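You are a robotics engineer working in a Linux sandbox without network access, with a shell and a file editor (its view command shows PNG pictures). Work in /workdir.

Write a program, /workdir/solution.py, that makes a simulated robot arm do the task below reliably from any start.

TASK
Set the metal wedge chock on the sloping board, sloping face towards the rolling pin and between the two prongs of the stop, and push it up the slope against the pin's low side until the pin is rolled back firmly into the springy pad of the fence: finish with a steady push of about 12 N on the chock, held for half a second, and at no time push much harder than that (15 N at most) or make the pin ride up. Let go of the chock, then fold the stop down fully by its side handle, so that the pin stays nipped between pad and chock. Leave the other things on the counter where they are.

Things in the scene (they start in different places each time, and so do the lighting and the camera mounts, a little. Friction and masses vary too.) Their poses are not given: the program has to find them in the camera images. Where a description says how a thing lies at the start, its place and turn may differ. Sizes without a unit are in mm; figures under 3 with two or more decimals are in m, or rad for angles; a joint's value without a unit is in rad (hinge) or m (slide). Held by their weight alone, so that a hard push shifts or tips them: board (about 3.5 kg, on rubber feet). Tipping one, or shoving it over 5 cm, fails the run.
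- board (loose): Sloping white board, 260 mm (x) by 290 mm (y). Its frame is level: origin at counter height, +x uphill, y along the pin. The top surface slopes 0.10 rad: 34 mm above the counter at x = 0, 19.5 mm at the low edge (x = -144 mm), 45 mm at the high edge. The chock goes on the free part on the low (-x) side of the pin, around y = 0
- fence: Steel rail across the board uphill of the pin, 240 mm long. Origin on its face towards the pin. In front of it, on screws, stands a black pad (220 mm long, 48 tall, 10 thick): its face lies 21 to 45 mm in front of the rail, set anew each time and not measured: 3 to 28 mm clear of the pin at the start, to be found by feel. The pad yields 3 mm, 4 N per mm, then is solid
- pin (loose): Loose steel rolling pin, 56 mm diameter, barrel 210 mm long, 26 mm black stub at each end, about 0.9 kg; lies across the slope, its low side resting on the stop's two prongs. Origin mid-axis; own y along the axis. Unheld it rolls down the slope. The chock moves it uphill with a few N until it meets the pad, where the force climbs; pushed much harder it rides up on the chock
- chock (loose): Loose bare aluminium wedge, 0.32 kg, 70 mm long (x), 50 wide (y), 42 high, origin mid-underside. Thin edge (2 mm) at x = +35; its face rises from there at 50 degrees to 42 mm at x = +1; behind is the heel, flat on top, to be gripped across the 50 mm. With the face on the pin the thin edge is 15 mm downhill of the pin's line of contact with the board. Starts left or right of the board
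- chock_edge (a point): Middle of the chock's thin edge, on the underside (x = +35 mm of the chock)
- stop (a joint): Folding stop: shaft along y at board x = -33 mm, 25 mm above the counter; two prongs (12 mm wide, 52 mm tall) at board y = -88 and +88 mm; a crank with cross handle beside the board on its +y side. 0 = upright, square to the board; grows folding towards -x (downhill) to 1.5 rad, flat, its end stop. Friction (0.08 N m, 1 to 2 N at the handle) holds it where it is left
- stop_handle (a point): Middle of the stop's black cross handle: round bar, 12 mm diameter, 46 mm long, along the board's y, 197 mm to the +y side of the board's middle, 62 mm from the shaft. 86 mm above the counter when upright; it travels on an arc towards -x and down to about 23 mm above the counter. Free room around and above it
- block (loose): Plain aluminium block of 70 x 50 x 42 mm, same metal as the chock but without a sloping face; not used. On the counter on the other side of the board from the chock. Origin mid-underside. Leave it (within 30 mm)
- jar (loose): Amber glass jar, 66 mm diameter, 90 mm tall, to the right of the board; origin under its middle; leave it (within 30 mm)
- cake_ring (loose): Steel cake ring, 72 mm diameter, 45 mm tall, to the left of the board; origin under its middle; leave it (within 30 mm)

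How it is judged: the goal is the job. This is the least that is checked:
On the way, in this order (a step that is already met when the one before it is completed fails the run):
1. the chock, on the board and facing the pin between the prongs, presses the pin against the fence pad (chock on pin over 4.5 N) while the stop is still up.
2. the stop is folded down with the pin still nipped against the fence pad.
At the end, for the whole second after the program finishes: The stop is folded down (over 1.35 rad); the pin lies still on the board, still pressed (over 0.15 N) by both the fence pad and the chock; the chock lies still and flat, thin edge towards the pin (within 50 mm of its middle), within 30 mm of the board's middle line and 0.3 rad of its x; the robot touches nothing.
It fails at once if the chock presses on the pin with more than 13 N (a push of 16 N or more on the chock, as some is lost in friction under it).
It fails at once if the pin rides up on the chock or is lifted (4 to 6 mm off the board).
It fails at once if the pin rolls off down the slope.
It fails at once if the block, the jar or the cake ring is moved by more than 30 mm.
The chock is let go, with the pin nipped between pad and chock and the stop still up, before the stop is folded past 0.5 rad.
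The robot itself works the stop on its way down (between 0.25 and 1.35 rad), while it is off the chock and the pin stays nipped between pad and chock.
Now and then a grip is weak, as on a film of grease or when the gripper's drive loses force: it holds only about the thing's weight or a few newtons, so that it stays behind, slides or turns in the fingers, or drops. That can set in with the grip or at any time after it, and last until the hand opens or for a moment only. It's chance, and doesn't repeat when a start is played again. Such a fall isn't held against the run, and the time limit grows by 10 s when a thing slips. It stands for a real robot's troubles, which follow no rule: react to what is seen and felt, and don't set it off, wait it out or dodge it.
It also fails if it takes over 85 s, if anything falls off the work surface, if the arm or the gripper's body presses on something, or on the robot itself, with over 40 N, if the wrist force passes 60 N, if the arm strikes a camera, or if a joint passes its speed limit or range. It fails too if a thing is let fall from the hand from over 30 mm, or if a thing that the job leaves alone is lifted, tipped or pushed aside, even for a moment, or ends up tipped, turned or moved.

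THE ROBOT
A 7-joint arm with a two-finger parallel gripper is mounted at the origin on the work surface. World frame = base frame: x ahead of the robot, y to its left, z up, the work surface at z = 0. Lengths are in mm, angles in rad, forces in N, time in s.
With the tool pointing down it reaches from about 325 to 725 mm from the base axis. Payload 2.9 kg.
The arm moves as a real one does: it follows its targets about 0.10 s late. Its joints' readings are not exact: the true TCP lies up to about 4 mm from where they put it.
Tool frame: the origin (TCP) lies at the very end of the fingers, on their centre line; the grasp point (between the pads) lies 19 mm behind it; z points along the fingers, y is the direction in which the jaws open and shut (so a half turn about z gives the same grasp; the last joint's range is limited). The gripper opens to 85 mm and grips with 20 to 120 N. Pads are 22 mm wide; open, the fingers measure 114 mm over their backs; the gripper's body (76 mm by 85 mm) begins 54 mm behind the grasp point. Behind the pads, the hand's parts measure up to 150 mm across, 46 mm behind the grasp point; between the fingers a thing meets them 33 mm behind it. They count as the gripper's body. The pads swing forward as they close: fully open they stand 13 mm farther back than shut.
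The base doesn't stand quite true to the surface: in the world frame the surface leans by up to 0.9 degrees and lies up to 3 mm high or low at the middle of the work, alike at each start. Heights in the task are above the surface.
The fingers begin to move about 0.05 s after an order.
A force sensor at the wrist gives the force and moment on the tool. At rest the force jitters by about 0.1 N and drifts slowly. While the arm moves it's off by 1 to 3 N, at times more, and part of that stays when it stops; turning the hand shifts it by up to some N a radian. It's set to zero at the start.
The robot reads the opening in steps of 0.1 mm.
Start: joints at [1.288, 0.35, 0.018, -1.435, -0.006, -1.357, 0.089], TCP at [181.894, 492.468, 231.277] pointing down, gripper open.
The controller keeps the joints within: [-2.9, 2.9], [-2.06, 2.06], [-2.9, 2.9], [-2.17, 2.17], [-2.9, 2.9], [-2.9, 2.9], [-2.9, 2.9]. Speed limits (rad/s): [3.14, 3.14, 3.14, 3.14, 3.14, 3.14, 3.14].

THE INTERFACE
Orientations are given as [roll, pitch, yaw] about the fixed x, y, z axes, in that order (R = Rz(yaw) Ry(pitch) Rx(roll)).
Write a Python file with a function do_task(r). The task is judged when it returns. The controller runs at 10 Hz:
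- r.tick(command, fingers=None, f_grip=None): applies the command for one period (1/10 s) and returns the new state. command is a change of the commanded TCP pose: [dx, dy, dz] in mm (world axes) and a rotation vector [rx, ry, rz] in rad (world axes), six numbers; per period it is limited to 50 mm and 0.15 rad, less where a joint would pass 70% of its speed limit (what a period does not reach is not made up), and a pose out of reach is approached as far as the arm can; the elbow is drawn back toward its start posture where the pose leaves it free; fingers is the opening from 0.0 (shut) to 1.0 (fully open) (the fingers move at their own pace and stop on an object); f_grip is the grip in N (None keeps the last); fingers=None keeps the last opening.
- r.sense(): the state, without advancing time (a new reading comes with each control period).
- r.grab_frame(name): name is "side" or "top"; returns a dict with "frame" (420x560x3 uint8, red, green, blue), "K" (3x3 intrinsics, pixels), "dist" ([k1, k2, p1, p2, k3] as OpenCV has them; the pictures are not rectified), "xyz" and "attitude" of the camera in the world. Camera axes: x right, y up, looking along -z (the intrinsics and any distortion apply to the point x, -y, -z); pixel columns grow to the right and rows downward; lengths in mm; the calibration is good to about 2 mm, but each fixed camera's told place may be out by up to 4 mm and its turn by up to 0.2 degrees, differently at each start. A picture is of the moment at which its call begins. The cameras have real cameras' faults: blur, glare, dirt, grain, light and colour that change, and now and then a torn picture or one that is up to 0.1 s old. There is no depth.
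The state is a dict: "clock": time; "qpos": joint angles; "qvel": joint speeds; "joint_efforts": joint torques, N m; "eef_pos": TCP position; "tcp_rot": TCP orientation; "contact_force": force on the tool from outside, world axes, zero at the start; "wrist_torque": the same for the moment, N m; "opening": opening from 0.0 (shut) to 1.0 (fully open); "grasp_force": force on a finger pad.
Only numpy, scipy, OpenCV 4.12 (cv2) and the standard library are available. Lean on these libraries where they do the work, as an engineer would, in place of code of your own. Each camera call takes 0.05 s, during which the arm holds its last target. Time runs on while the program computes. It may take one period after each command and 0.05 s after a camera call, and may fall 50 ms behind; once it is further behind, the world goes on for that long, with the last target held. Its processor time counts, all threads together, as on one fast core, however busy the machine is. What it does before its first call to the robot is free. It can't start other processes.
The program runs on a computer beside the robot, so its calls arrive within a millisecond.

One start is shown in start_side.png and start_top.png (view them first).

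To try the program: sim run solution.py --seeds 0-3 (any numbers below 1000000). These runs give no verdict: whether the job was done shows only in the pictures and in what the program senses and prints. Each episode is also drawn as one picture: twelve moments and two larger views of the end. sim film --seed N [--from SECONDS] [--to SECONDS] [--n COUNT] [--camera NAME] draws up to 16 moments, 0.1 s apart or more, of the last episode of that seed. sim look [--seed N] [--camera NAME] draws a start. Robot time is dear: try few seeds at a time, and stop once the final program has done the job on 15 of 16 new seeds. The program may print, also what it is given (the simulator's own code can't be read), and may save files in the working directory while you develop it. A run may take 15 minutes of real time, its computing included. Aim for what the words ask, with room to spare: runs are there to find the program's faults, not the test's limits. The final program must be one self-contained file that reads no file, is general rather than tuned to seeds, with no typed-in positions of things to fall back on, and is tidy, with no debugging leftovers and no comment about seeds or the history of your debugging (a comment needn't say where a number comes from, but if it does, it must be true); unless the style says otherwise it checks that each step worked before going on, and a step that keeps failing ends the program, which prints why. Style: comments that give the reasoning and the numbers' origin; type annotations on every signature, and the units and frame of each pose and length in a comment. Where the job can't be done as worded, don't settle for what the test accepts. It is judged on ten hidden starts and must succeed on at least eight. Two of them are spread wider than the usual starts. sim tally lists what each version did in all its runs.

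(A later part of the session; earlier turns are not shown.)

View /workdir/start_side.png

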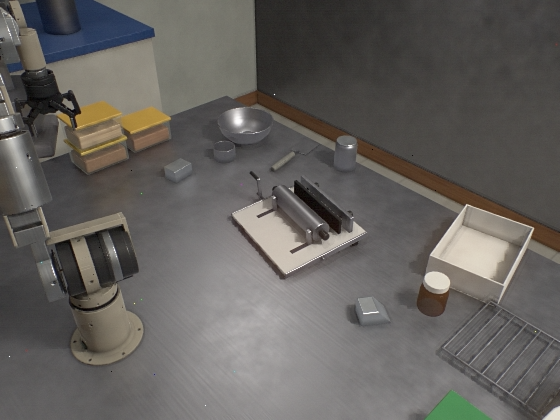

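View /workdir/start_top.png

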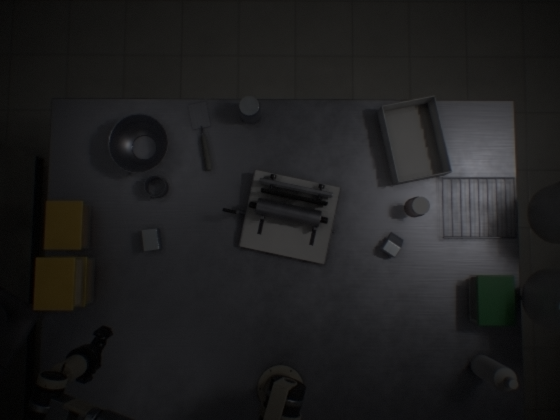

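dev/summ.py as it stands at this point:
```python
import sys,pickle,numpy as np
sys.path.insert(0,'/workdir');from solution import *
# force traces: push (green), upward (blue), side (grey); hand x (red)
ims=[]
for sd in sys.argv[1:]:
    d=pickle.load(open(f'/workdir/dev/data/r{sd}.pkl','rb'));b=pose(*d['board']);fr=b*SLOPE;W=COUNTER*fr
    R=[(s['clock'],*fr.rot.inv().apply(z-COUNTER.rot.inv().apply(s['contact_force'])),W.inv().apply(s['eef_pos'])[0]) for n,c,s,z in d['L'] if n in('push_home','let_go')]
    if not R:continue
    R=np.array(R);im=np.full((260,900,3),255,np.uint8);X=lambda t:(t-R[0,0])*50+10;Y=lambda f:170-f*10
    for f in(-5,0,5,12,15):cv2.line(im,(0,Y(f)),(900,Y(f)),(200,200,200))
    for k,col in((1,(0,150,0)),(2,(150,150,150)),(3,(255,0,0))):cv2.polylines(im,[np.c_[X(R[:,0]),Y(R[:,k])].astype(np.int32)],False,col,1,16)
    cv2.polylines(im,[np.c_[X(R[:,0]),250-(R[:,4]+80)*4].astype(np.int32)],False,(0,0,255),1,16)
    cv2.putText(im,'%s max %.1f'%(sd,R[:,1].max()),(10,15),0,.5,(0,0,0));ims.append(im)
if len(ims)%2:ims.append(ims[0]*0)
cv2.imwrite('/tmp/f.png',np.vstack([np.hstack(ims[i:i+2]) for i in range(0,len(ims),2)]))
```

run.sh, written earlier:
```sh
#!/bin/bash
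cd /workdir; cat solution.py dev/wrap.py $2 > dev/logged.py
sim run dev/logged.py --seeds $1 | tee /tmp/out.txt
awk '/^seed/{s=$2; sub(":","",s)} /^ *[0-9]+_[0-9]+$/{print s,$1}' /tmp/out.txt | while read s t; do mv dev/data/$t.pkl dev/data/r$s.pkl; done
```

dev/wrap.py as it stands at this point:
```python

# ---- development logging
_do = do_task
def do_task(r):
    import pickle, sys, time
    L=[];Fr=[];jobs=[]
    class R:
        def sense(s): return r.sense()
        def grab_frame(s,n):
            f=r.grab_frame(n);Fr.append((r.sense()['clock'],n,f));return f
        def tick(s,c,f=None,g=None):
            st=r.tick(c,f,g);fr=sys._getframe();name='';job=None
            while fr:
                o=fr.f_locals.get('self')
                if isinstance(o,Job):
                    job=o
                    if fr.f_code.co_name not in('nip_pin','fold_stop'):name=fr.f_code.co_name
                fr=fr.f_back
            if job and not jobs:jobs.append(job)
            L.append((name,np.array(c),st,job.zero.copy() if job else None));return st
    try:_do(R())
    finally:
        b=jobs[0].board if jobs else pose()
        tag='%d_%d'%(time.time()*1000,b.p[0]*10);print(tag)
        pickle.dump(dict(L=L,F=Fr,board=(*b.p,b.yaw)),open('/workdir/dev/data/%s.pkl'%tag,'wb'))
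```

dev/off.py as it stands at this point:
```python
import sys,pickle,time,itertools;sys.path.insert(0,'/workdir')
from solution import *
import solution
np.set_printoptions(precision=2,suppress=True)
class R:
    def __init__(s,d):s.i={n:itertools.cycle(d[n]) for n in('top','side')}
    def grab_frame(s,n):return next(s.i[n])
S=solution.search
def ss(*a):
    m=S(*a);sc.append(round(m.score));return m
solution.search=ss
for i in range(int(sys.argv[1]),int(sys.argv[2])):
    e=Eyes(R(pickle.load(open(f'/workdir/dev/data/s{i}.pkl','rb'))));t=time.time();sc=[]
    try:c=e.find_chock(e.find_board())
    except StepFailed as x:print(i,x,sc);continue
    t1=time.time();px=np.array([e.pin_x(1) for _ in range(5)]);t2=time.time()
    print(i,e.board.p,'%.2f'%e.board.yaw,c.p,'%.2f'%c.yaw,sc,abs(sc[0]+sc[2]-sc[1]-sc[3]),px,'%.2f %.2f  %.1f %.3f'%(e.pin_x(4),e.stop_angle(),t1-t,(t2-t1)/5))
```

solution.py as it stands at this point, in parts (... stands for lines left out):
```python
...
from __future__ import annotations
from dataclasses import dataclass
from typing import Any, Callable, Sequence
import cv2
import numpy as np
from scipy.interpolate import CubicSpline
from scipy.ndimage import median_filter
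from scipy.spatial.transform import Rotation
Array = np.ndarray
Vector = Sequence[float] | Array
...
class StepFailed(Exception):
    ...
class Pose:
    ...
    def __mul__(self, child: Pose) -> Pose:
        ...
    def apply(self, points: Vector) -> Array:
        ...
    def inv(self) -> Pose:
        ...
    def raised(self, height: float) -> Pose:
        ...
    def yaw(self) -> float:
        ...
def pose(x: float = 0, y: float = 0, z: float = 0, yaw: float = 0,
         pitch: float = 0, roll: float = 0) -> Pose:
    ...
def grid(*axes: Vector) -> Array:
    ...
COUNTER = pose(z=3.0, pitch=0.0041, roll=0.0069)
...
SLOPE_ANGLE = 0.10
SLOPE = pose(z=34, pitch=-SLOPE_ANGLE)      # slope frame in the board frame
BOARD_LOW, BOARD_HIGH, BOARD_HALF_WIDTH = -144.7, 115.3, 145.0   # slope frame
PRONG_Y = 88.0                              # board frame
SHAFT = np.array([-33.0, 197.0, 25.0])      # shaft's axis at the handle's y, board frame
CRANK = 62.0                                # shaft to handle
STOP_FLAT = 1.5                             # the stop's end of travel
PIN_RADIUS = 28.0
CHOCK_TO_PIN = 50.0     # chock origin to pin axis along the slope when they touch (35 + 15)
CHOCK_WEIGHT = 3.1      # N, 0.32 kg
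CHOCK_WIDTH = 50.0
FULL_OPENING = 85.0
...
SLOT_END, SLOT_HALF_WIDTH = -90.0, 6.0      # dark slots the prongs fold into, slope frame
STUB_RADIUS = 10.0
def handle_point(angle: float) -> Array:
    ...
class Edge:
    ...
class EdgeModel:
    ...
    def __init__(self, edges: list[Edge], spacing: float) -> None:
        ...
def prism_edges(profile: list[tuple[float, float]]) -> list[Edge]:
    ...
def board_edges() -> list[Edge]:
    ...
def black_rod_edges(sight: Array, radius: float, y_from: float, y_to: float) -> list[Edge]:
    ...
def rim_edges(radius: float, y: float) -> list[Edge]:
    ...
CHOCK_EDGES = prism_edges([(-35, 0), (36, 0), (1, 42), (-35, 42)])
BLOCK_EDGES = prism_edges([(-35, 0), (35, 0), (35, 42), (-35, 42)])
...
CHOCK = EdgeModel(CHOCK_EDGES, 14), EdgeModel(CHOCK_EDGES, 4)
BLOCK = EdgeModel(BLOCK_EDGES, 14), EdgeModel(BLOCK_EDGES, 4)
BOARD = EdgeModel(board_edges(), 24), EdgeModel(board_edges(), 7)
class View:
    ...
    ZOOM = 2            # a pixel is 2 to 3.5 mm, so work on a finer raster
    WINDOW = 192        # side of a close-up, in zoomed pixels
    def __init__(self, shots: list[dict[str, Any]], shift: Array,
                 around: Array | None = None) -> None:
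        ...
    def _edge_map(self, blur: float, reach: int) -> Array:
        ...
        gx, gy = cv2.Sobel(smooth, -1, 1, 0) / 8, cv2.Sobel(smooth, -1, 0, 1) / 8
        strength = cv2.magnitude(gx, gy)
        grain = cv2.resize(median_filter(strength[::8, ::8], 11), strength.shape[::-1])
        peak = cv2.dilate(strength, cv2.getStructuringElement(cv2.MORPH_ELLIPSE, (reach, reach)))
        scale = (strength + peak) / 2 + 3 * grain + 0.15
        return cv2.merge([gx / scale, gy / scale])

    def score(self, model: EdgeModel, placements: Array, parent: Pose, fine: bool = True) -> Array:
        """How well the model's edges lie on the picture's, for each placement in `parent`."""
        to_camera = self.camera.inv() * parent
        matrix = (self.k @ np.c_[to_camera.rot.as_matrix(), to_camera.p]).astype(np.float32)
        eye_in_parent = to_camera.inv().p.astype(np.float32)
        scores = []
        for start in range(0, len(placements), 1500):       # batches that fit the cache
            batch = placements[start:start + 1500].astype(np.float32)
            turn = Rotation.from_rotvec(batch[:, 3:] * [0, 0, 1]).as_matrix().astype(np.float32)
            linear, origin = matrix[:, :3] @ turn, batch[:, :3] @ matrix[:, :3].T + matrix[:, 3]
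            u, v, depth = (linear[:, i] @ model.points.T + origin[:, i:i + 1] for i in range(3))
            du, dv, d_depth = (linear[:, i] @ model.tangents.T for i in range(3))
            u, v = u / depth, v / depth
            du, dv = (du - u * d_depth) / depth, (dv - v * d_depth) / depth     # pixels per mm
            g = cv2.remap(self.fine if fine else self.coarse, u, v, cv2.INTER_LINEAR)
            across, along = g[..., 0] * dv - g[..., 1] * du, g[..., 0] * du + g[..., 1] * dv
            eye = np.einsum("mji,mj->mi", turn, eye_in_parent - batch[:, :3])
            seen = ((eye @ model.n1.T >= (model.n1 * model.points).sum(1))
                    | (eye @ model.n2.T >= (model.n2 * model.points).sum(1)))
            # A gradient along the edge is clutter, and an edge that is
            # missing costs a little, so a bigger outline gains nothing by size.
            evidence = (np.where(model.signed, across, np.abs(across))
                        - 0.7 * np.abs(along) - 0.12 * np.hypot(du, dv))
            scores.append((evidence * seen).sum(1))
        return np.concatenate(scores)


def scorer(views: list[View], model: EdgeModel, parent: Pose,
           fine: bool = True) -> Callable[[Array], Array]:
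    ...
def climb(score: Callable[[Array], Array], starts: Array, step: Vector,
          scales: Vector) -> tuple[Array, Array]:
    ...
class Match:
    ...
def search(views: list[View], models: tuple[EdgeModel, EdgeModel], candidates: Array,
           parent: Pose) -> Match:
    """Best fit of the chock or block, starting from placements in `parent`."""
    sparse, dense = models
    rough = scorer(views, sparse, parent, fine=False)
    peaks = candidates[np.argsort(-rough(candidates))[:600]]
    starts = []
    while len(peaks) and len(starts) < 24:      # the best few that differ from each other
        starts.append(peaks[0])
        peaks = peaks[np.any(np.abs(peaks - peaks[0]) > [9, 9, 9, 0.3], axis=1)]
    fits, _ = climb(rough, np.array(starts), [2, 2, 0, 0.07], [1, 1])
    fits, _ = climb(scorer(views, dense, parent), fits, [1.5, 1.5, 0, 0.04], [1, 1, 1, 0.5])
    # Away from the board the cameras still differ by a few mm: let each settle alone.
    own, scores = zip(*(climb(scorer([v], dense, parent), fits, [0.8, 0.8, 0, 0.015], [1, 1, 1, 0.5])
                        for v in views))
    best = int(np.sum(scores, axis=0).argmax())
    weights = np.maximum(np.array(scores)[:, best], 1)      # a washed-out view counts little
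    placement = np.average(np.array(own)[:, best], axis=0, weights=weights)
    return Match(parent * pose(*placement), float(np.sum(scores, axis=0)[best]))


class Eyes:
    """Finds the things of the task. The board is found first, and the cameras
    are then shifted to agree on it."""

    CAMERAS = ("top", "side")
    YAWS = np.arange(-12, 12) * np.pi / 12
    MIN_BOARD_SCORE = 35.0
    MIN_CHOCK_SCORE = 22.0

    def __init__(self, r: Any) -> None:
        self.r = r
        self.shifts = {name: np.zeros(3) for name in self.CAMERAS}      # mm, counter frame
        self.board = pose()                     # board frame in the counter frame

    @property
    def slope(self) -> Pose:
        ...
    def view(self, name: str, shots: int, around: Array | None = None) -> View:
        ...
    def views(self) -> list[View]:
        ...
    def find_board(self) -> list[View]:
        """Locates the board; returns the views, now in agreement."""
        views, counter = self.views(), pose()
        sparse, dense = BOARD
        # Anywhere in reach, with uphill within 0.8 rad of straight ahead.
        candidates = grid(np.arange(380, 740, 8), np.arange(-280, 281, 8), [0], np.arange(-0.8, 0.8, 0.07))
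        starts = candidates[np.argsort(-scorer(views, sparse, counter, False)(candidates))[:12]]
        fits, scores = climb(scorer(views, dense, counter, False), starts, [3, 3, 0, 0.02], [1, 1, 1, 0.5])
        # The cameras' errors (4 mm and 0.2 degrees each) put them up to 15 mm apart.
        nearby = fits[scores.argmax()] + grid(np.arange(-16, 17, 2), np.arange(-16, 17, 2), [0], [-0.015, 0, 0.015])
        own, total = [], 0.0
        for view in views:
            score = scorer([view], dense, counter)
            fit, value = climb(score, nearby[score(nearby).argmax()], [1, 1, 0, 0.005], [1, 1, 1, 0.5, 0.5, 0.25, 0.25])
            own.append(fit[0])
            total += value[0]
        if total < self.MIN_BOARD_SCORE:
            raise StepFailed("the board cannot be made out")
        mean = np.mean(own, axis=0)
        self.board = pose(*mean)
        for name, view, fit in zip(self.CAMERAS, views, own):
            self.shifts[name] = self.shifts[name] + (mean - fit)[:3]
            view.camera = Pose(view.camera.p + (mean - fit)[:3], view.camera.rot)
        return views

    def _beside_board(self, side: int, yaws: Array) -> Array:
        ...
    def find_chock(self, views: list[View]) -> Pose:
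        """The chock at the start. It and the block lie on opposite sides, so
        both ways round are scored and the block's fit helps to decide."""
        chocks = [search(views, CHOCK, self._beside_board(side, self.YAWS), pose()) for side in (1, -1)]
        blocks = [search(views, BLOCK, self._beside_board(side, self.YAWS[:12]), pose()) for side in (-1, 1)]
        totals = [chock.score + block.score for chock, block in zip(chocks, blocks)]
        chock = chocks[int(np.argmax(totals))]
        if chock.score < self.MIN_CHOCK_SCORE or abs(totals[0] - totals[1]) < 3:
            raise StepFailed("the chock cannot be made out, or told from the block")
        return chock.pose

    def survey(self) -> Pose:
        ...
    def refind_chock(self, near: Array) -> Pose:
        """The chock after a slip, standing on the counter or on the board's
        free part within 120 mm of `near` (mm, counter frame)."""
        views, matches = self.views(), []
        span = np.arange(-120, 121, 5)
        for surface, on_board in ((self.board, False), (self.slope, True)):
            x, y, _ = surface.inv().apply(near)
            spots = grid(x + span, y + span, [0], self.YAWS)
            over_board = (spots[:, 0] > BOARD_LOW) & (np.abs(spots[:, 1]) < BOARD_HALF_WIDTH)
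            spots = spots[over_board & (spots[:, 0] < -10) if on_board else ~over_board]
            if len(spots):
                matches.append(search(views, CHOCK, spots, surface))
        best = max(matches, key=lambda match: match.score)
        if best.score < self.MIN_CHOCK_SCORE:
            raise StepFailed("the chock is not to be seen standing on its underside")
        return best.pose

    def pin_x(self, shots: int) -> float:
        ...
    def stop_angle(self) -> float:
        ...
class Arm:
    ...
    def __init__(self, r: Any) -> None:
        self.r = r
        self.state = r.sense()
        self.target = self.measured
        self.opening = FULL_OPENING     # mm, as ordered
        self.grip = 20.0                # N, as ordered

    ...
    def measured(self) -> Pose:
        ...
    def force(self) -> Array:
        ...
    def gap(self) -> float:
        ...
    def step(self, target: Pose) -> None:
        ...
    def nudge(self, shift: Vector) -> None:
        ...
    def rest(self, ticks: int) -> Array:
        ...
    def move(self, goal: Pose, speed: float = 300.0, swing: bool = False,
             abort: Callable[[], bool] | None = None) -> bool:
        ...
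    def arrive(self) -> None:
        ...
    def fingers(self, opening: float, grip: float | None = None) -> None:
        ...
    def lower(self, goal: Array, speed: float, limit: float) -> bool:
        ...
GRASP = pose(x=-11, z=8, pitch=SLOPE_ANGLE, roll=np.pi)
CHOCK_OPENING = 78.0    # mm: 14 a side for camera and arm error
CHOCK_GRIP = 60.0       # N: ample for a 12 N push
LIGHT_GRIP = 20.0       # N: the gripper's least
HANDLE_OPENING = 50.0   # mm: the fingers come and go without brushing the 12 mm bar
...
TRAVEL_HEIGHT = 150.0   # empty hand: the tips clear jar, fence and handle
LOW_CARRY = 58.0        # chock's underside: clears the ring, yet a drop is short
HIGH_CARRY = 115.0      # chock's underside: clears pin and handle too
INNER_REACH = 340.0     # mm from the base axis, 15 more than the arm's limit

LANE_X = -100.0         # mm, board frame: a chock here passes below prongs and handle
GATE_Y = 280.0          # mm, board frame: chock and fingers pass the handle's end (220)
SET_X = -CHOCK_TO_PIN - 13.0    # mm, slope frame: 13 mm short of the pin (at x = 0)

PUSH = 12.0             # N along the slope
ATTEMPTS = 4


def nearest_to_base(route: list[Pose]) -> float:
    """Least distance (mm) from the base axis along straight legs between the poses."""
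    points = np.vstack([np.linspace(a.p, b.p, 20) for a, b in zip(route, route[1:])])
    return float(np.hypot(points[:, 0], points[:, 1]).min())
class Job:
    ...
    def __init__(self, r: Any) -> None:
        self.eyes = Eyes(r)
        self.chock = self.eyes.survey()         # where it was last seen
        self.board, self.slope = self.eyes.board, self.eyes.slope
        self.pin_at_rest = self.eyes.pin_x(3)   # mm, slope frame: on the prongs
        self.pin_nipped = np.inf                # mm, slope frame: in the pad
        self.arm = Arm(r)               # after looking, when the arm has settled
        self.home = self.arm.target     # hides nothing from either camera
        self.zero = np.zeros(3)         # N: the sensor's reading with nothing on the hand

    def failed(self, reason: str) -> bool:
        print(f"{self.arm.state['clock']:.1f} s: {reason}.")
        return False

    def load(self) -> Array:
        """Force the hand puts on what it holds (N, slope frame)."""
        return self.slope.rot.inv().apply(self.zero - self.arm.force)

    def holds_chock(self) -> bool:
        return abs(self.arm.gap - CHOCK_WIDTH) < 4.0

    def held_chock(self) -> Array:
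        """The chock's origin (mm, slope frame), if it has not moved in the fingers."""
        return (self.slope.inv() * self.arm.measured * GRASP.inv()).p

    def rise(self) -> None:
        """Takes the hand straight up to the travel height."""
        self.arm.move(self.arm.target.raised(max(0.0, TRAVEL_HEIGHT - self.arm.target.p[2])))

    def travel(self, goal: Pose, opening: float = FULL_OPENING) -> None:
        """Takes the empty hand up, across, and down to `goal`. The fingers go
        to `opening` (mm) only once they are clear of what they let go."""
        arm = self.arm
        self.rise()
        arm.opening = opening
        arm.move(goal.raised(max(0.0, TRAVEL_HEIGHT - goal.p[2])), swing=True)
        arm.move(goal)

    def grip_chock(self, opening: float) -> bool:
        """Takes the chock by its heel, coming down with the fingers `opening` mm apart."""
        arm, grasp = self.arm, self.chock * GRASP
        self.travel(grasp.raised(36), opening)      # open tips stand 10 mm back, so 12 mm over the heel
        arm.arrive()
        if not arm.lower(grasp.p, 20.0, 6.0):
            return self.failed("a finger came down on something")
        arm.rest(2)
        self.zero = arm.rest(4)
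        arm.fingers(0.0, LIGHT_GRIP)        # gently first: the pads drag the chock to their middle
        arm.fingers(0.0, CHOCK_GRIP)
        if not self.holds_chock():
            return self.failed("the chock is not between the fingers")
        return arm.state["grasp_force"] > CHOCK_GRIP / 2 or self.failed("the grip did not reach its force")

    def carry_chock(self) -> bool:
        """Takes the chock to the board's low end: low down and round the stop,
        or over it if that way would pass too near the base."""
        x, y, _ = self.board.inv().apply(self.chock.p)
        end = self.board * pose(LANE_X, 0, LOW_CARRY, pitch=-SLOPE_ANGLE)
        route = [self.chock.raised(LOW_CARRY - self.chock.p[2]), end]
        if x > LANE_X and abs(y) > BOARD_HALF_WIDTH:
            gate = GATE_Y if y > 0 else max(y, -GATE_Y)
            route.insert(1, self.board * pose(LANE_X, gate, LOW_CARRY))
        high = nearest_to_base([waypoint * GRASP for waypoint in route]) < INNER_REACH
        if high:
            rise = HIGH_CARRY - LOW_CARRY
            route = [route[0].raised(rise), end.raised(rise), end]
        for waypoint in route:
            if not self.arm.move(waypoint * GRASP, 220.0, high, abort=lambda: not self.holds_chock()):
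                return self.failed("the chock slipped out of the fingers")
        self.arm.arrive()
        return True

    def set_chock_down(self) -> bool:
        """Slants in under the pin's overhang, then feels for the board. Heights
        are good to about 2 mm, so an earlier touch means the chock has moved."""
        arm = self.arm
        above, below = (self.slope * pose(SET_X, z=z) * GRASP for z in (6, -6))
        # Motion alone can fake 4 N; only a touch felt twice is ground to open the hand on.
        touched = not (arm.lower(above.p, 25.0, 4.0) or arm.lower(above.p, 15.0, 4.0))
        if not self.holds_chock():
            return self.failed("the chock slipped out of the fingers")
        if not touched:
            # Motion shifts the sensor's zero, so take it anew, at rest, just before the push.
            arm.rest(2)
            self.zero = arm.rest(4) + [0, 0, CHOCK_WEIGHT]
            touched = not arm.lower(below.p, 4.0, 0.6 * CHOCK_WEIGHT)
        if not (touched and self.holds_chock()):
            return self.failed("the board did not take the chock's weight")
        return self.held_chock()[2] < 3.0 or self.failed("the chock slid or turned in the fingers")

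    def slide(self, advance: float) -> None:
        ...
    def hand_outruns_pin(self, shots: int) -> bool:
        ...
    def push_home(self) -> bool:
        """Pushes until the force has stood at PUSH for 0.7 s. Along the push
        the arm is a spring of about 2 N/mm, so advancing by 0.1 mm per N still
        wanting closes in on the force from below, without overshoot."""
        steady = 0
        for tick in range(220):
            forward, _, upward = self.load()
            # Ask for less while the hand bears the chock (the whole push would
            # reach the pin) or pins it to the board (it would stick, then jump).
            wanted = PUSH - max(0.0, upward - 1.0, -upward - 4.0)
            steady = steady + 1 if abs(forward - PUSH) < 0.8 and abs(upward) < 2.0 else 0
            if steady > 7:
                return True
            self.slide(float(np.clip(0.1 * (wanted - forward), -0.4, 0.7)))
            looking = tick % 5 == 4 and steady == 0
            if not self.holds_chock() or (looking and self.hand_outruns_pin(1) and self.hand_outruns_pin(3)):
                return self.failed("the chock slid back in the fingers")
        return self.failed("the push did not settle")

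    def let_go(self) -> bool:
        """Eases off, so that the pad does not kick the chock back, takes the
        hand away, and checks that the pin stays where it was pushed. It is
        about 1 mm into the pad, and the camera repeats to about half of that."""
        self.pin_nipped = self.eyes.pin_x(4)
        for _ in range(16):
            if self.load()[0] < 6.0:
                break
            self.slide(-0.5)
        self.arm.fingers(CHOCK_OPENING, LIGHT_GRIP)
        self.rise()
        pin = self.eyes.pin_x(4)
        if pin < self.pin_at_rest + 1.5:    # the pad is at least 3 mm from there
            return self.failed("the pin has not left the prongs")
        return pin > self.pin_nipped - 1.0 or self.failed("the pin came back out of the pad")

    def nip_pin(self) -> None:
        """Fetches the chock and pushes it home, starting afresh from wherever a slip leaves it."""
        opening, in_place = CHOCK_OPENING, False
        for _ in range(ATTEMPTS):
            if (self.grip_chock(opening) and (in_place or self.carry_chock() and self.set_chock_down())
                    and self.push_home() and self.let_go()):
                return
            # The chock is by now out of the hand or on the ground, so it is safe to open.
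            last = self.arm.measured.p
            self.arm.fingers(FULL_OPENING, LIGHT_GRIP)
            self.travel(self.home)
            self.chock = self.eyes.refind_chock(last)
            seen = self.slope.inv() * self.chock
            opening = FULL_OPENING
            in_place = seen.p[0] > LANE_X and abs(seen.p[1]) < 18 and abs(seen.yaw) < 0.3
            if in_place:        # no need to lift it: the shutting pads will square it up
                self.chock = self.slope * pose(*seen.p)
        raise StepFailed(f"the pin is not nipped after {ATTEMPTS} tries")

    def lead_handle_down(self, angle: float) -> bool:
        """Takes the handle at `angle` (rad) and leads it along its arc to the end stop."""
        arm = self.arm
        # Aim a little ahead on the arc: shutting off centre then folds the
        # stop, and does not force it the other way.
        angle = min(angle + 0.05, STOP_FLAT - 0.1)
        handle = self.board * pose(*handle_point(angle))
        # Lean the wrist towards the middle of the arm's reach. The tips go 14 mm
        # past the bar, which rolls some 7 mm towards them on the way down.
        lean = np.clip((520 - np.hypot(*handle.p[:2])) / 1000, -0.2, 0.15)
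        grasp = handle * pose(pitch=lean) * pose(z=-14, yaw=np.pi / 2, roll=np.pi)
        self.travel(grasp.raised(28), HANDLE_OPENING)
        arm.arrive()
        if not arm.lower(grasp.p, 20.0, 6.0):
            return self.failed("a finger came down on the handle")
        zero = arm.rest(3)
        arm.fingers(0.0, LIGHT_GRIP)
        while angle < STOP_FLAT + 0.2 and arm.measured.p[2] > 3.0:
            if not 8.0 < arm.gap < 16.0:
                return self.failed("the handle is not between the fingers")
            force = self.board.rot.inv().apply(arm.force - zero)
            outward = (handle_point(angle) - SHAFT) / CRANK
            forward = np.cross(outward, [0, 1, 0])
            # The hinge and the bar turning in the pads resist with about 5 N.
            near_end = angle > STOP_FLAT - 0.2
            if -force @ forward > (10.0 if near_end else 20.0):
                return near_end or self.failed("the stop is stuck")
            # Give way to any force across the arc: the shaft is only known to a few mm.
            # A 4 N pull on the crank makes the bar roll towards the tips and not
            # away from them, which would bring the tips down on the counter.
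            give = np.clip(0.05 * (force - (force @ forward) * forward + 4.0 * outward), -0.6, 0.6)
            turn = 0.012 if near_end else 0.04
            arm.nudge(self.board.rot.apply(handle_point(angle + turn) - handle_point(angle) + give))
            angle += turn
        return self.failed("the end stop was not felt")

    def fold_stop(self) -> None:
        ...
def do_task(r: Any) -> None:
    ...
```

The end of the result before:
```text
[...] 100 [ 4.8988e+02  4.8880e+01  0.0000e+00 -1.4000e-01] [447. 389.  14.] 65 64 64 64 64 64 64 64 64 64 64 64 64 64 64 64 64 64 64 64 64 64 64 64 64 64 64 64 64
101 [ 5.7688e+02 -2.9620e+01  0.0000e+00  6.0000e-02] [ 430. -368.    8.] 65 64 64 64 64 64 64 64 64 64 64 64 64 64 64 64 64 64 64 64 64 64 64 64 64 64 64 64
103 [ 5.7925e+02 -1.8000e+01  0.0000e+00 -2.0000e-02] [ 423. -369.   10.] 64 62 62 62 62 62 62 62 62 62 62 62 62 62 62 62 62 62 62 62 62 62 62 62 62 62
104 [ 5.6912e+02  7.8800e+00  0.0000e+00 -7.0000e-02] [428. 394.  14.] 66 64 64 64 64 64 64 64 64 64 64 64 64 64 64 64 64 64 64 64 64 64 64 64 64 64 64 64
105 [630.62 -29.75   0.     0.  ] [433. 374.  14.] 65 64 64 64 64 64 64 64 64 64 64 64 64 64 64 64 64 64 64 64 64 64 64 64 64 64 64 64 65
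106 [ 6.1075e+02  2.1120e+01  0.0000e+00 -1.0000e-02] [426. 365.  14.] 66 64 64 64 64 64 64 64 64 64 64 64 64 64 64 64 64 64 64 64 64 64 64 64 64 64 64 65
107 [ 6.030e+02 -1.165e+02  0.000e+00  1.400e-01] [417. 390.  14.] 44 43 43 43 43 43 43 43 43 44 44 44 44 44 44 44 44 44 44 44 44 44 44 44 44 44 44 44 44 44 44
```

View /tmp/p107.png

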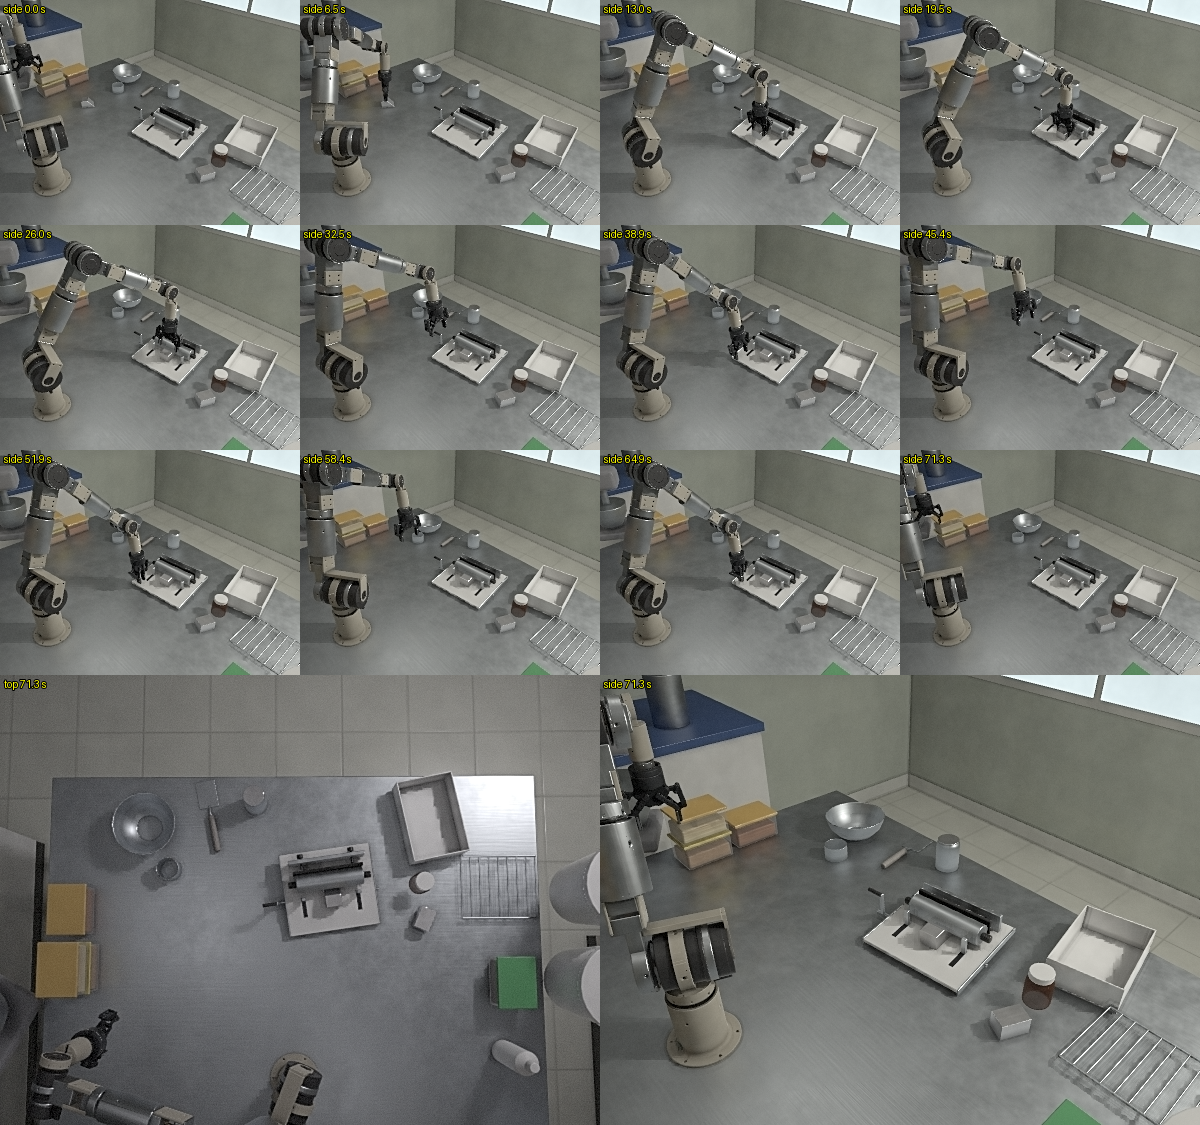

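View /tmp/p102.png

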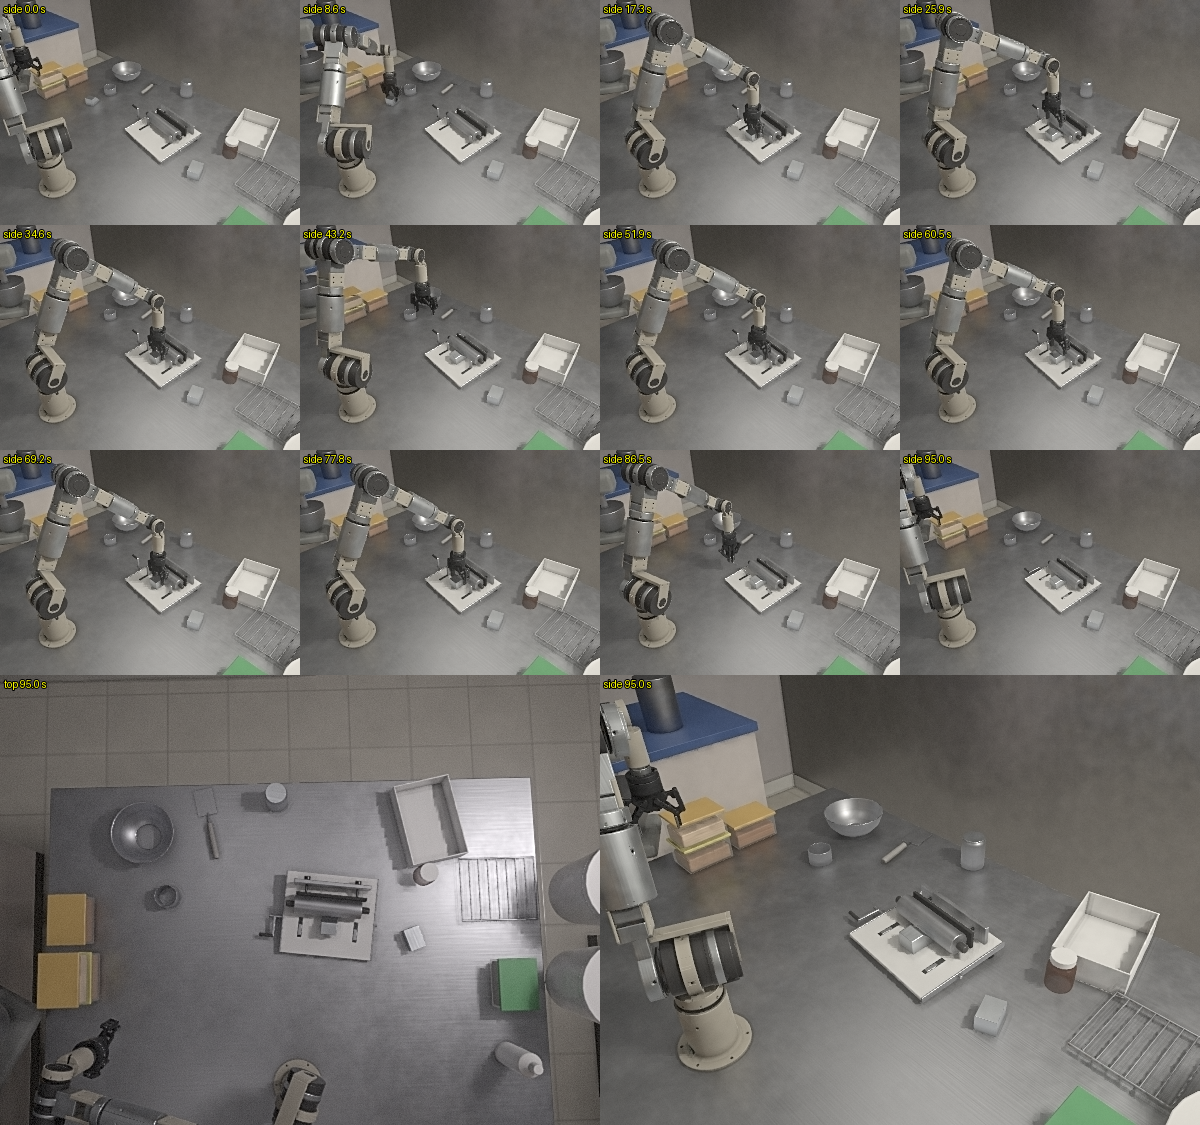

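```bash
cd /workdir; cat > dev/lag.py <<'E'
import sys,pickle,itertools,numpy as np
sys.path.insert(0,'/workdir');from solution import *
np.set_printoptions(precision=1,suppress=True,linewidth=220)
class R:
    def grab_frame(s,n):return next(s.i[n])
    def set(s,F):s.i={n:itertools.cycle([f for t,m,f in F if m==n] or [0]) for n in('top','side')}
for sd in sys.argv[1:]:
    d=pickle.load(open(f'/workdir/dev/data/r{sd}.pkl','rb'));r=R();r.set(d['F'][:10]);e=Eyes(r);c=e.survey();p0=e.pin_x(3);out=[]
    for t,n,f in d['F'][13:]:
        l=[x for x in d['L'] if x[2]['clock']<=t+.01][-1]
        if l[0]=='push_home' and n=='side':
            r.set([(t,n,f)]);h=(COUNTER*e.slope).inv().apply(l[2]['eef_pos'])[0];p=e.pin_x(1);out.append((h+61-p,p))
    print(sd,c.p,round(c.yaw-e.board.yaw,2),e.shifts['side'],'rest',p0,'\n  lag',np.array(out)[:,0],'\n  pin',np.array(out)[:,1])
E
python3 dev/lag.py 107 100 101 103 104 105 106 9
```

```text
107 [424.8 384.9   0. ] -0.68 [ 2.5 -0.2  0. ] rest 0.38 
  lag [-11.5  -5.7  -2.2   1.1   4.    4.9   4.9   5.6   5.    6.    9.8   9.8   9.8   9.8] 
  pin [ 0.2  0.2  0.4  0.3  0.2  3.4  7.2 10.  14.3 16.5 16.5 16.5 16.5 16.5]
100 [456.3 387.6   0. ] -0.06 [ 1.9 -0.6  0. ] rest 1.13 
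  lag [-12.3 -12.3  -5.   -2.   -1.5  -1.1  -1.1  -1.2  -1.   -0.7  -0.5  -0.3  -0.5  -0.4  -0.2  -0.4  -0.2] 
  pin [ 1.1  1.2  1.4  1.3  5.   8.2 11.1 13.5 13.6 13.6 13.8 13.9 14.1 14.1 13.8 14.  13.8]
101 [ 439.4 -368.8    0. ] -0.07 [-0.1  1.6  0. ] rest 1.31 
  lag [-11.9 -11.1  -4.1  -2.8  -1.9  -0.6  -1.3  -1.7  -1.5  -1.3  -1.   -0.9  -1.3  -1.2  -1.2  -1.2  -1.2] 
  pin [ 1.3  1.   1.2  2.8  6.3  7.6 12.1 16.2 19.6 22.  21.9 22.  22.5 22.6 22.6 22.6 22.6]
103 [ 432.8 -361.6    0. ] 0.24 [ 2.  -2.8  0. ] rest 1.44 
  lag [-9.6 -3.4  0.4  1.6  1.7  1.6  1.6  2.   1.8  1.9  1.7  1.6  1.8  1.9  1.8] 
  pin [ 1.4  1.2  1.3  2.8  6.7 10.4 13.9 16.7 17.  17.2 17.6 18.1 18.  17.9 18. ]
104 [437.6 392.7   0. ] -0.07 [3.6 1.4 0. ] rest 3.87 
  lag [-15.1 -15.1  -9.6  -5.   -2.7  -2.4  -2.2  -2.   -1.4  -1.8  -1.5  -1.1  -1.   -1.   -1.   -0.9  -0.9  -1.   -0.9] 
  pin [ 3.8  3.9  3.9  3.8  4.1  7.9 11.4 14.4 17.3 21.1 24.4 24.2 24.3 24.6 24.8 24.9 24.9 25.  24.9]
105 [441.9 370.9   0. ] -0.38 [4.6 5.5 0. ] rest 5.13 
  lag [-16.6 -16.4 -10.9  -6.5  -3.4  -3.1  -2.5  -2.6  -2.9  -2.9  -0.2  -2.   -1.9  -1.7  -1.8  -1.6  -1.5  -1.3  -1.5] 
  pin [ 5.2  5.1  5.3  5.2  5.3  8.7 11.8 15.1 18.8 22.5 21.8 23.9 24.1 24.1 24.5 24.3 24.1 24.  24.2]
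106 [434.4 370.1   0. ] 0.58 [ 3.  -0.9  0. ] rest 3.31 
  lag [-11.  -10.9  -8.7  -2.6   0.7   1.2   1.9   2.5   2.4   2.5   2.8   2.5   2.6] 
  pin [3.6 3.4 3.6 3.6 3.6 6.6 8.8 9.  9.2 9.6 9.2 9.6 9.4]
9 [486.5 399.7   0. ] -0.77 [ 6.5 -1.8  0. ] rest 3.94 
  lag [-13.3  -6.6  -3.   -0.6   0.3  -0.7  -1.4  -1.   -1.   -0.8  -1.2  -1.1  -1.   -1.5  -1.   -1.   -1. ] 
  pin [ 3.9  3.9  4.   4.   6.4 10.3 14.3 15.8 15.9 15.9 16.4 16.4 16.6 17.1 16.6 16.6 16.6]
```

```bash
cd /workdir; python3 - <<'E'
s=open('solution.py').read()
def rep(a,b):
    global s
    assert s.count(a)==1,a
    s=s.replace(a,b)
rep("        self.state = r.sense()\n","        self.state = r.tick(np.zeros(6))    # readings are only renewed by a period\n")
rep('''    def score(self, model''','''    def discount(self, earlier: View, spared: Array) -> None:
        """Fades the edges that the same camera's `earlier` view had too, except
        within 60 mm of the point `spared` (mm, counter frame)."""
        u, v, depth = self.k @ self.camera.inv().apply(spared)
        for now, then in ((self.coarse, earlier.coarse), (self.fine, earlier.fine)):
            change = np.linalg.norm(now - then, axis=2) / (np.linalg.norm(now, axis=2) + 1e-3)
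            cv2.circle(change, (int(u / depth), int(v / depth)), int(60 * self.k[0, 0] / depth), 1, cv2.FILLED)
            now *= np.minimum(change, 1)[..., None]

    def score(self, model''')
rep('''        self.board = pose()                     # board frame in the counter frame
''','''        self.board = pose()                     # board frame in the counter frame
        self.first_views: list[View] = []       # the scene as it was at the start
        self.first_chock = pose()               # counter frame
''')
rep('''            raise StepFailed("the chock cannot be made out, or told from the block")
''','''            raise StepFailed("the chock cannot be made out, or told from the block")
        self.first_views, self.first_chock = views, chock.pose
''')
rep('''        span = np.arange(-120''','''        # The board's corners and slots can outscore the chock, but they are not new.
        for view, first in zip(views, self.first_views):
            view.discount(first, self.first_chock.p)
        span = np.arange(-120''')
rep("self.chock = self.eyes.survey()         # where it was last seen","self.chock: Pose | None = self.eyes.survey()    # None: has to be looked for")
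a=s.index("    def grip_chock(");b=s.index("    def carry_chock(")
s=s[:a]+'''    def grip_chock(self, chock: Pose, opening: float) -> bool:
        """Takes the chock by its heel, coming down with the fingers `opening` mm apart."""
        arm, grasp = self.arm, chock * GRASP
        if np.linalg.norm(arm.target.p - grasp.p) < 35:     # the fingers are still astride it
            arm.move(grasp)
            arm.arrive()
        else:
            self.travel(grasp.raised(36), opening)  # open tips stand 10 mm back, so 12 mm over the heel
            arm.arrive()
            if not arm.lower(grasp.p, 20.0, 6.0):
                return self.failed("a finger came down on something")
        arm.rest(2)
        self.zero = arm.rest(4)
        arm.fingers(0.0, LIGHT_GRIP)        # gently first: the pads drag the chock to their middle
        arm.fingers(0.0, CHOCK_GRIP)
        if not self.holds_chock():
            return self.failed("the chock is not between the fingers")
        if arm.state["grasp_force"] < CHOCK_GRIP / 2:
            return self.failed("the grip did not reach its force", chock)
        return True

'''+s[b:]
rep('''    def failed(self, reason: str) -> bool:
        print(f"{self.arm.state['clock']:.1f} s: {reason}.")
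''','''    def failed(self, reason: str, chock: Pose | None = None) -> bool:
        """Reports a failed step, and notes where that leaves the chock if this is known."""
        print(f"{self.arm.state['clock']:.1f} s: {reason}.")
        self.chock = chock
''')
rep('''    def rise(self)''','''    def chock_at_pin(self) -> Pose:
        """The chock's pose once it has been pushed, from where the pin is seen: against
        it, or, if the pin is still on the prongs, half way there from where it was set."""
        pin = self.eyes.pin_x(3)
        x = pin - CHOCK_TO_PIN if pin > self.pin_at_rest + 1.5 else (SET_X - CHOCK_TO_PIN) / 2
        return self.slope * pose(x, self.held_chock()[1])

    def rise(self)''')
rep("def carry_chock(self) -> bool:","def carry_chock(self, chock: Pose) -> bool:")
rep("self.board.inv().apply(self.chock.p)","self.board.inv().apply(chock.p)")
rep("[self.chock.raised(LOW_CARRY - self.chock.p[2]), end]","[chock.raised(LOW_CARRY - chock.p[2]), end]")
rep('''        return self.held_chock()[2] < 3.0 or self.failed("the chock slid or turned in the fingers")
''','''        x, y, early = self.held_chock()
        if early > 3.0:     # let go, it falls flat; after a small turn that is still under the hand
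            return self.failed("the chock slid or turned in the fingers",
                               self.slope * pose(x, y) if early < 8.0 else None)
        return True
''')
rep('''            if not self.holds_chock() or (looking and self.hand_outruns_pin(1) and self.hand_outruns_pin(3)):
                return self.failed("the chock slid back in the fingers")
''','''            if looking and self.hand_outruns_pin(1) and self.hand_outruns_pin(3):
                return self.failed("the chock slid back in the fingers", self.chock_at_pin())
            if not self.holds_chock():
                return self.failed("the chock slipped out of the fingers")
''')
rep("self.slide(float(np.clip(0.1 * (wanted - forward), -0.4, 0.7)))","# Aim 0.3 N high, as joint friction stalls the last of the approach.\n            self.slide(float(np.clip(0.1 * (wanted + 0.3 - forward), -0.4, 0.7)))")
rep('''        return pin > self.pin_nipped - 1.0 or self.failed("the pin came back out of the pad")
''','''        if pin < self.pin_nipped - 1.0:
            return self.failed("the pin came back out of the pad", self.chock_at_pin())
        return True
''')
a=s.index("    def nip_pin(");b=s.index("    def lead_handle_down(")
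s=s[:a]+'''    def fetch_chock(self, opening: float) -> bool:
        """Ends with the chock in the hand, on the board and facing the pin."""
        if self.chock is None:
            last = self.arm.measured.p
            self.travel(self.home)
            self.chock = self.eyes.refind_chock(last)
        chock = self.chock
        on_slope = self.slope.inv() * chock
        if on_slope.p[0] > LANE_X and abs(on_slope.p[1]) < 18 and abs(on_slope.yaw) < 0.3:
            # No need to lift it: the shutting pads will square it up.
            return self.grip_chock(self.slope * pose(*on_slope.p), opening)
        return self.grip_chock(chock, opening) and self.carry_chock(chock) and self.set_chock_down()

    def nip_pin(self) -> None:
        """Fetches the chock and pushes it home, going on from wherever a slip leaves it."""
        for attempt in range(ATTEMPTS):
            if (self.fetch_chock(FULL_OPENING if attempt else CHOCK_OPENING)
                    and self.push_home() and self.let_go()):
                return
            # The chock is by now out of the hand or on the ground, so it is safe to open.
            self.arm.fingers(FULL_OPENING, LIGHT_GRIP)
        raise StepFailed(f"the pin is not nipped after {ATTEMPTS} tries")

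'''+s[b:]
rep("ATTEMPTS = 4","ATTEMPTS = 6")
open('solution.py','w').write(s)
E
python3 - <<'E'
s=open('/workdir/dev/wrap.py').read()
s=s.replace("not in('nip_pin','fold_stop')","not in('nip_pin','fold_stop','fetch_chock')").replace("        pickle.dump(","        Fr=[x for i,x in enumerate(Fr) if i<45 or i>len(Fr)-40]\n        pickle.dump(")
open('/workdir/dev/wrap.py','w').write(s)
E
cat > dev/refind.py <<'E'
exec(open('/workdir/dev/lag.py').read().split('for sd')[0])
import solution,time
S=solution.search
def ss(*a):
    m=S(*a);sc.append(round(m.score));return m
solution.search=ss
for sd in sys.argv[1:]:
    sc=[];d=pickle.load(open(f'/workdir/dev/data/r{sd}.pkl','rb'));r=R();r.set(d['F'][:10]);e=Eyes(r);c=e.survey();F=d['F']
    i=[k for k in range(12,len(F)-9) if all(F[k+j][1]=='top' for j in range(5))]
    i=i[:1] or [len(F)-10]
    for k in i:
        r.set(F[k:k+10]);sc=[];t=time.time()
        try:p=e.slope.inv()*e.refind_chock(c.p if sd=='4' else e.slope.apply([-105,150*(1 if sd=='12e' else -1),0] if sd=='13' else [-60,0,0]));print(sd,p.p,round(p.yaw,2),sc,round(time.time()-t,1))
        except StepFailed as x:print(sd,x,sc)
E
python3 dev/refind.py 107 103 106 9 4 8 13 100 101 104 105 0 3 5 6 7 11 12 1
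```

```text
107 the chock is not to be seen standing on its underside [-9, 17]
103 [-60.    8.1   0. ] -0.03 [-6, 24] 0.6
106 [-60.   -2.3  -0. ] -0.0 [-7, 35] 0.6
9 [-60.7  -0.    0. ] 0.03 [-10, 26] 0.6
4 [  -4.7 -463.   -33.7] 0.15 [52] 0.6
8 [-41.5  -5.3  -0. ] 0.04 [-9, 23] 0.6
13 the chock is not to be seen standing on its underside [12, -1]
100 the chock is not to be seen standing on its underside [-3, 21]
101 the chock is not to be seen standing on its underside [-10, 20]
104 the chock is not to be seen standing on its underside [-9, 16]
105 [-26.3   0.8   0. ] -0.01 [-9, 23] 0.7
0 the chock is not to be seen standing on its underside [-9, 21]
3 [-22.6  -5.5  -0. ] 0.03 [-10, 23] 0.6
5 [-17.4   3.6   0. ] 0.0 [-9, 33] 0.7
6 the chock is not to be seen standing on its underside [-6, 17]
7 the chock is not to be seen standing on its underside [-9, 18]
11 [-42.2   1.3   0. ] 0.01 [-5, 25] 0.8
12 [-28.7   5.8   0. ] -0.03 [-6, 23] 0.6
1 [-23.8   1.7  -0. ] -0.0 [-10, 27] 0.8
```

```bash
cd /workdir; python3 - <<'E'
s=open('solution.py').read()
s=s.replace("""    MIN_BOARD_SCORE = 35.0
    MIN_CHOCK_SCORE = 22.0
""","""    # Least scores for a find: well under those of true fits, which are about
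    MIN_BOARD_SCORE = 35.0      # 80,
    MIN_CHOCK_SCORE = 22.0      # 40 to 55 on the open counter,
    MIN_REFIND_SCORE = 13.0     # and from 16 up when partly under the pin.
""").replace("if best.score < self.MIN_CHOCK_SCORE","if best.score < self.MIN_REFIND_SCORE")
open('solution.py','w').write(s)
E
sed -i 's/round(time.time()-t,1))/(r.set(F[k:k+10]),round(e.pin_x(3)-50,1))[1])/' dev/refind.py; python3 dev/refind.py 107 100 101 104 0 6 7
python3 - <<'E'
exec(open('/workdir/dev/lag.py').read().split('for sd')[0])
import solution
solution.Eyes.MIN_BOARD_SCORE=1e9
src=open('/workdir/solution.py').read().replace('raise StepFailed("the board cannot be made out")','pass').replace("        mean = np.mean(own","        print(round(total),end=' ')\n        mean = np.mean(own")
import types;m=types.ModuleType('m');sys.modules['m']=m;exec(src,m.__dict__)
for i in range(20):
    d=pickle.load(open(f'/workdir/dev/data/s{i}.pkl','rb'));r=R();r.i={n:itertools.cycle(d[n]) for n in('top','side')};m.Eyes(r).find_board()
E
echo; dev/run.sh 102,107 | grep -v drawn; dev/run.sh 8 dev/inj1.py; python3 dev/course.py 102 107 8; python3 dev/summ.py 102 107 8
```

View /tmp/f.png

```text
107 [-34.3  -4.5  -0. ] 0.07 [-9, 17] -33.5
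100 [-35.7  -6.    0. ] -0.01 [-3, 21] -36.2
101 [-27.6  -1.2  -0. ] 0.03 [-10, 20] -27.7
104 [-25.2   0.3   0. ] 0.0 [-9, 16] -25.4
0 [-40.6   0.9   0. ] 0.06 [-9, 21] -39.5
6 [-42.4   3.3   0. ] 0.03 [-6, 17] -42.1
7 [-22.8   2.9  -0. ] 0.0 [-9, 18] -23.0
88 94 74 91 84 99 78 88 78 89 86 74 90 79 92 82 96 86 74 93 
seed 102: stopped at 2.22 s: the program stopped with an error, or used up its computing time (2.22 s, 1.47 s of it while the program computed)
  peaks (forces smoothed over 0.04 s; joint_speed as a share of its limit): {'wrist_N': 0.01, 'joint_speed': 0.0}
  printed:
    Traceback (most recent call last):
      File "/workdir/dev/logged.py", line 846, in do_task
        try:_do(R())
            ~~~^^^^^
      File "/workdir/dev/logged.py", line 819, in do_task
        job = Job(r)
      File "/workdir/dev/logged.py", line 583, in __init__
        self.arm = Arm(r)               # after looking, when the arm has settled
                   ~~~^^^
      File "/workdir/dev/logged.py", line 440, in __init__
        self.state = r.tick(np.zeros(6))    # readings are only renewed by a period
                     ~~~~~~^^^^^^^^^^^^^
      File "/workdir/dev/logged.py", line 845, in tick
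        L.append((name,np.array(c),st,job.zero.copy() if job else None));return st
                                      ^^^^^^^^
    AttributeError: 'Job' object has no attribute 'zero'
    1799219954736_5411
seed 107: stopped at 2.15 s: the program stopped with an error, or used up its computing time (2.15 s, 1.4 s of it while the program computed)
  peaks (forces smoothed over 0.04 s; joint_speed as a share of its limit): {'wrist_N': 0.01, 'joint_speed': 0.0}
  printed:
    Traceback (most recent call last):
      File "/workdir/dev/logged.py", line 846, in do_task
        try:_do(R())
            ~~~^^^^^
      File "/workdir/dev/logged.py", line 819, in do_task
        job = Job(r)
      File "/workdir/dev/logged.py", line 583, in __init__
        self.arm = Arm(r)               # after looking, when the arm has settled
                   ~~~^^^
      File "/workdir/dev/logged.py", line 440, in __init__
        self.state = r.tick(np.zeros(6))    # readings are only renewed by a period
                     ~~~~~~^^^^^^^^^^^^^
      File "/workdir/dev/logged.py", line 845, in tick
        L.append((name,np.array(c),st,job.zero.copy() if job else None));return st
                                      ^^^^^^^^
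    AttributeError: 'Job' object has no attribute 'zero'
    1799219954032_6030
2 run
seed 8: stopped at 1.94 s: the program stopped with an error, or used up its computing time (1.94 s, 1.19 s of it while the program computed)
  peaks (forces smoothed over 0.04 s; joint_speed as a share of its limit): {'wrist_N': 0.01, 'joint_speed': 0.0}
  printed:
    Traceback (most recent call last):
      File "/workdir/dev/logged.py", line 846, in do_task
        try:_do(R())
            ~~~^^^^^
      File "/workdir/dev/logged.py", line 819, in do_task
        job = Job(r)
      File "/workdir/dev/logged.py", line 583, in __init__
        self.arm = Arm(r)               # after looking, when the arm has settled
                   ~~~^^^
      File "/workdir/dev/logged.py", line 440, in __init__
        self.state = r.tick(np.zeros(6))    # readings are only renewed by a period
                     ~~~~~~^^^^^^^^^^^^^
      File "/workdir/dev/logged.py", line 845, in tick
        L.append((name,np.array(c),st,job.zero.copy() if job else None));return st
                                      ^^^^^^^^
    AttributeError: 'Job' object has no attribute 'zero'
    1799219963191_5298
seed 8 drawn, picture: /workdir/pics/film_56_8.png
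1 run
102 no push
107 no push
8 no push
Traceback (most recent call last):
  File "/workdir/dev/summ.py", line 15, in <module>
    cv2.imwrite('/tmp/f.png',np.vstack([np.hstack(ims[i:i+2]) for i in range(0,len(ims),2)]))
                             ~~~~~~~~~^^^^^^^^^^^^^^^^^^^^^^^^^^^^^^^^^^^^^^^^^^^^^^^^^^^^^^
ValueError: need at least one array to concatenate
```

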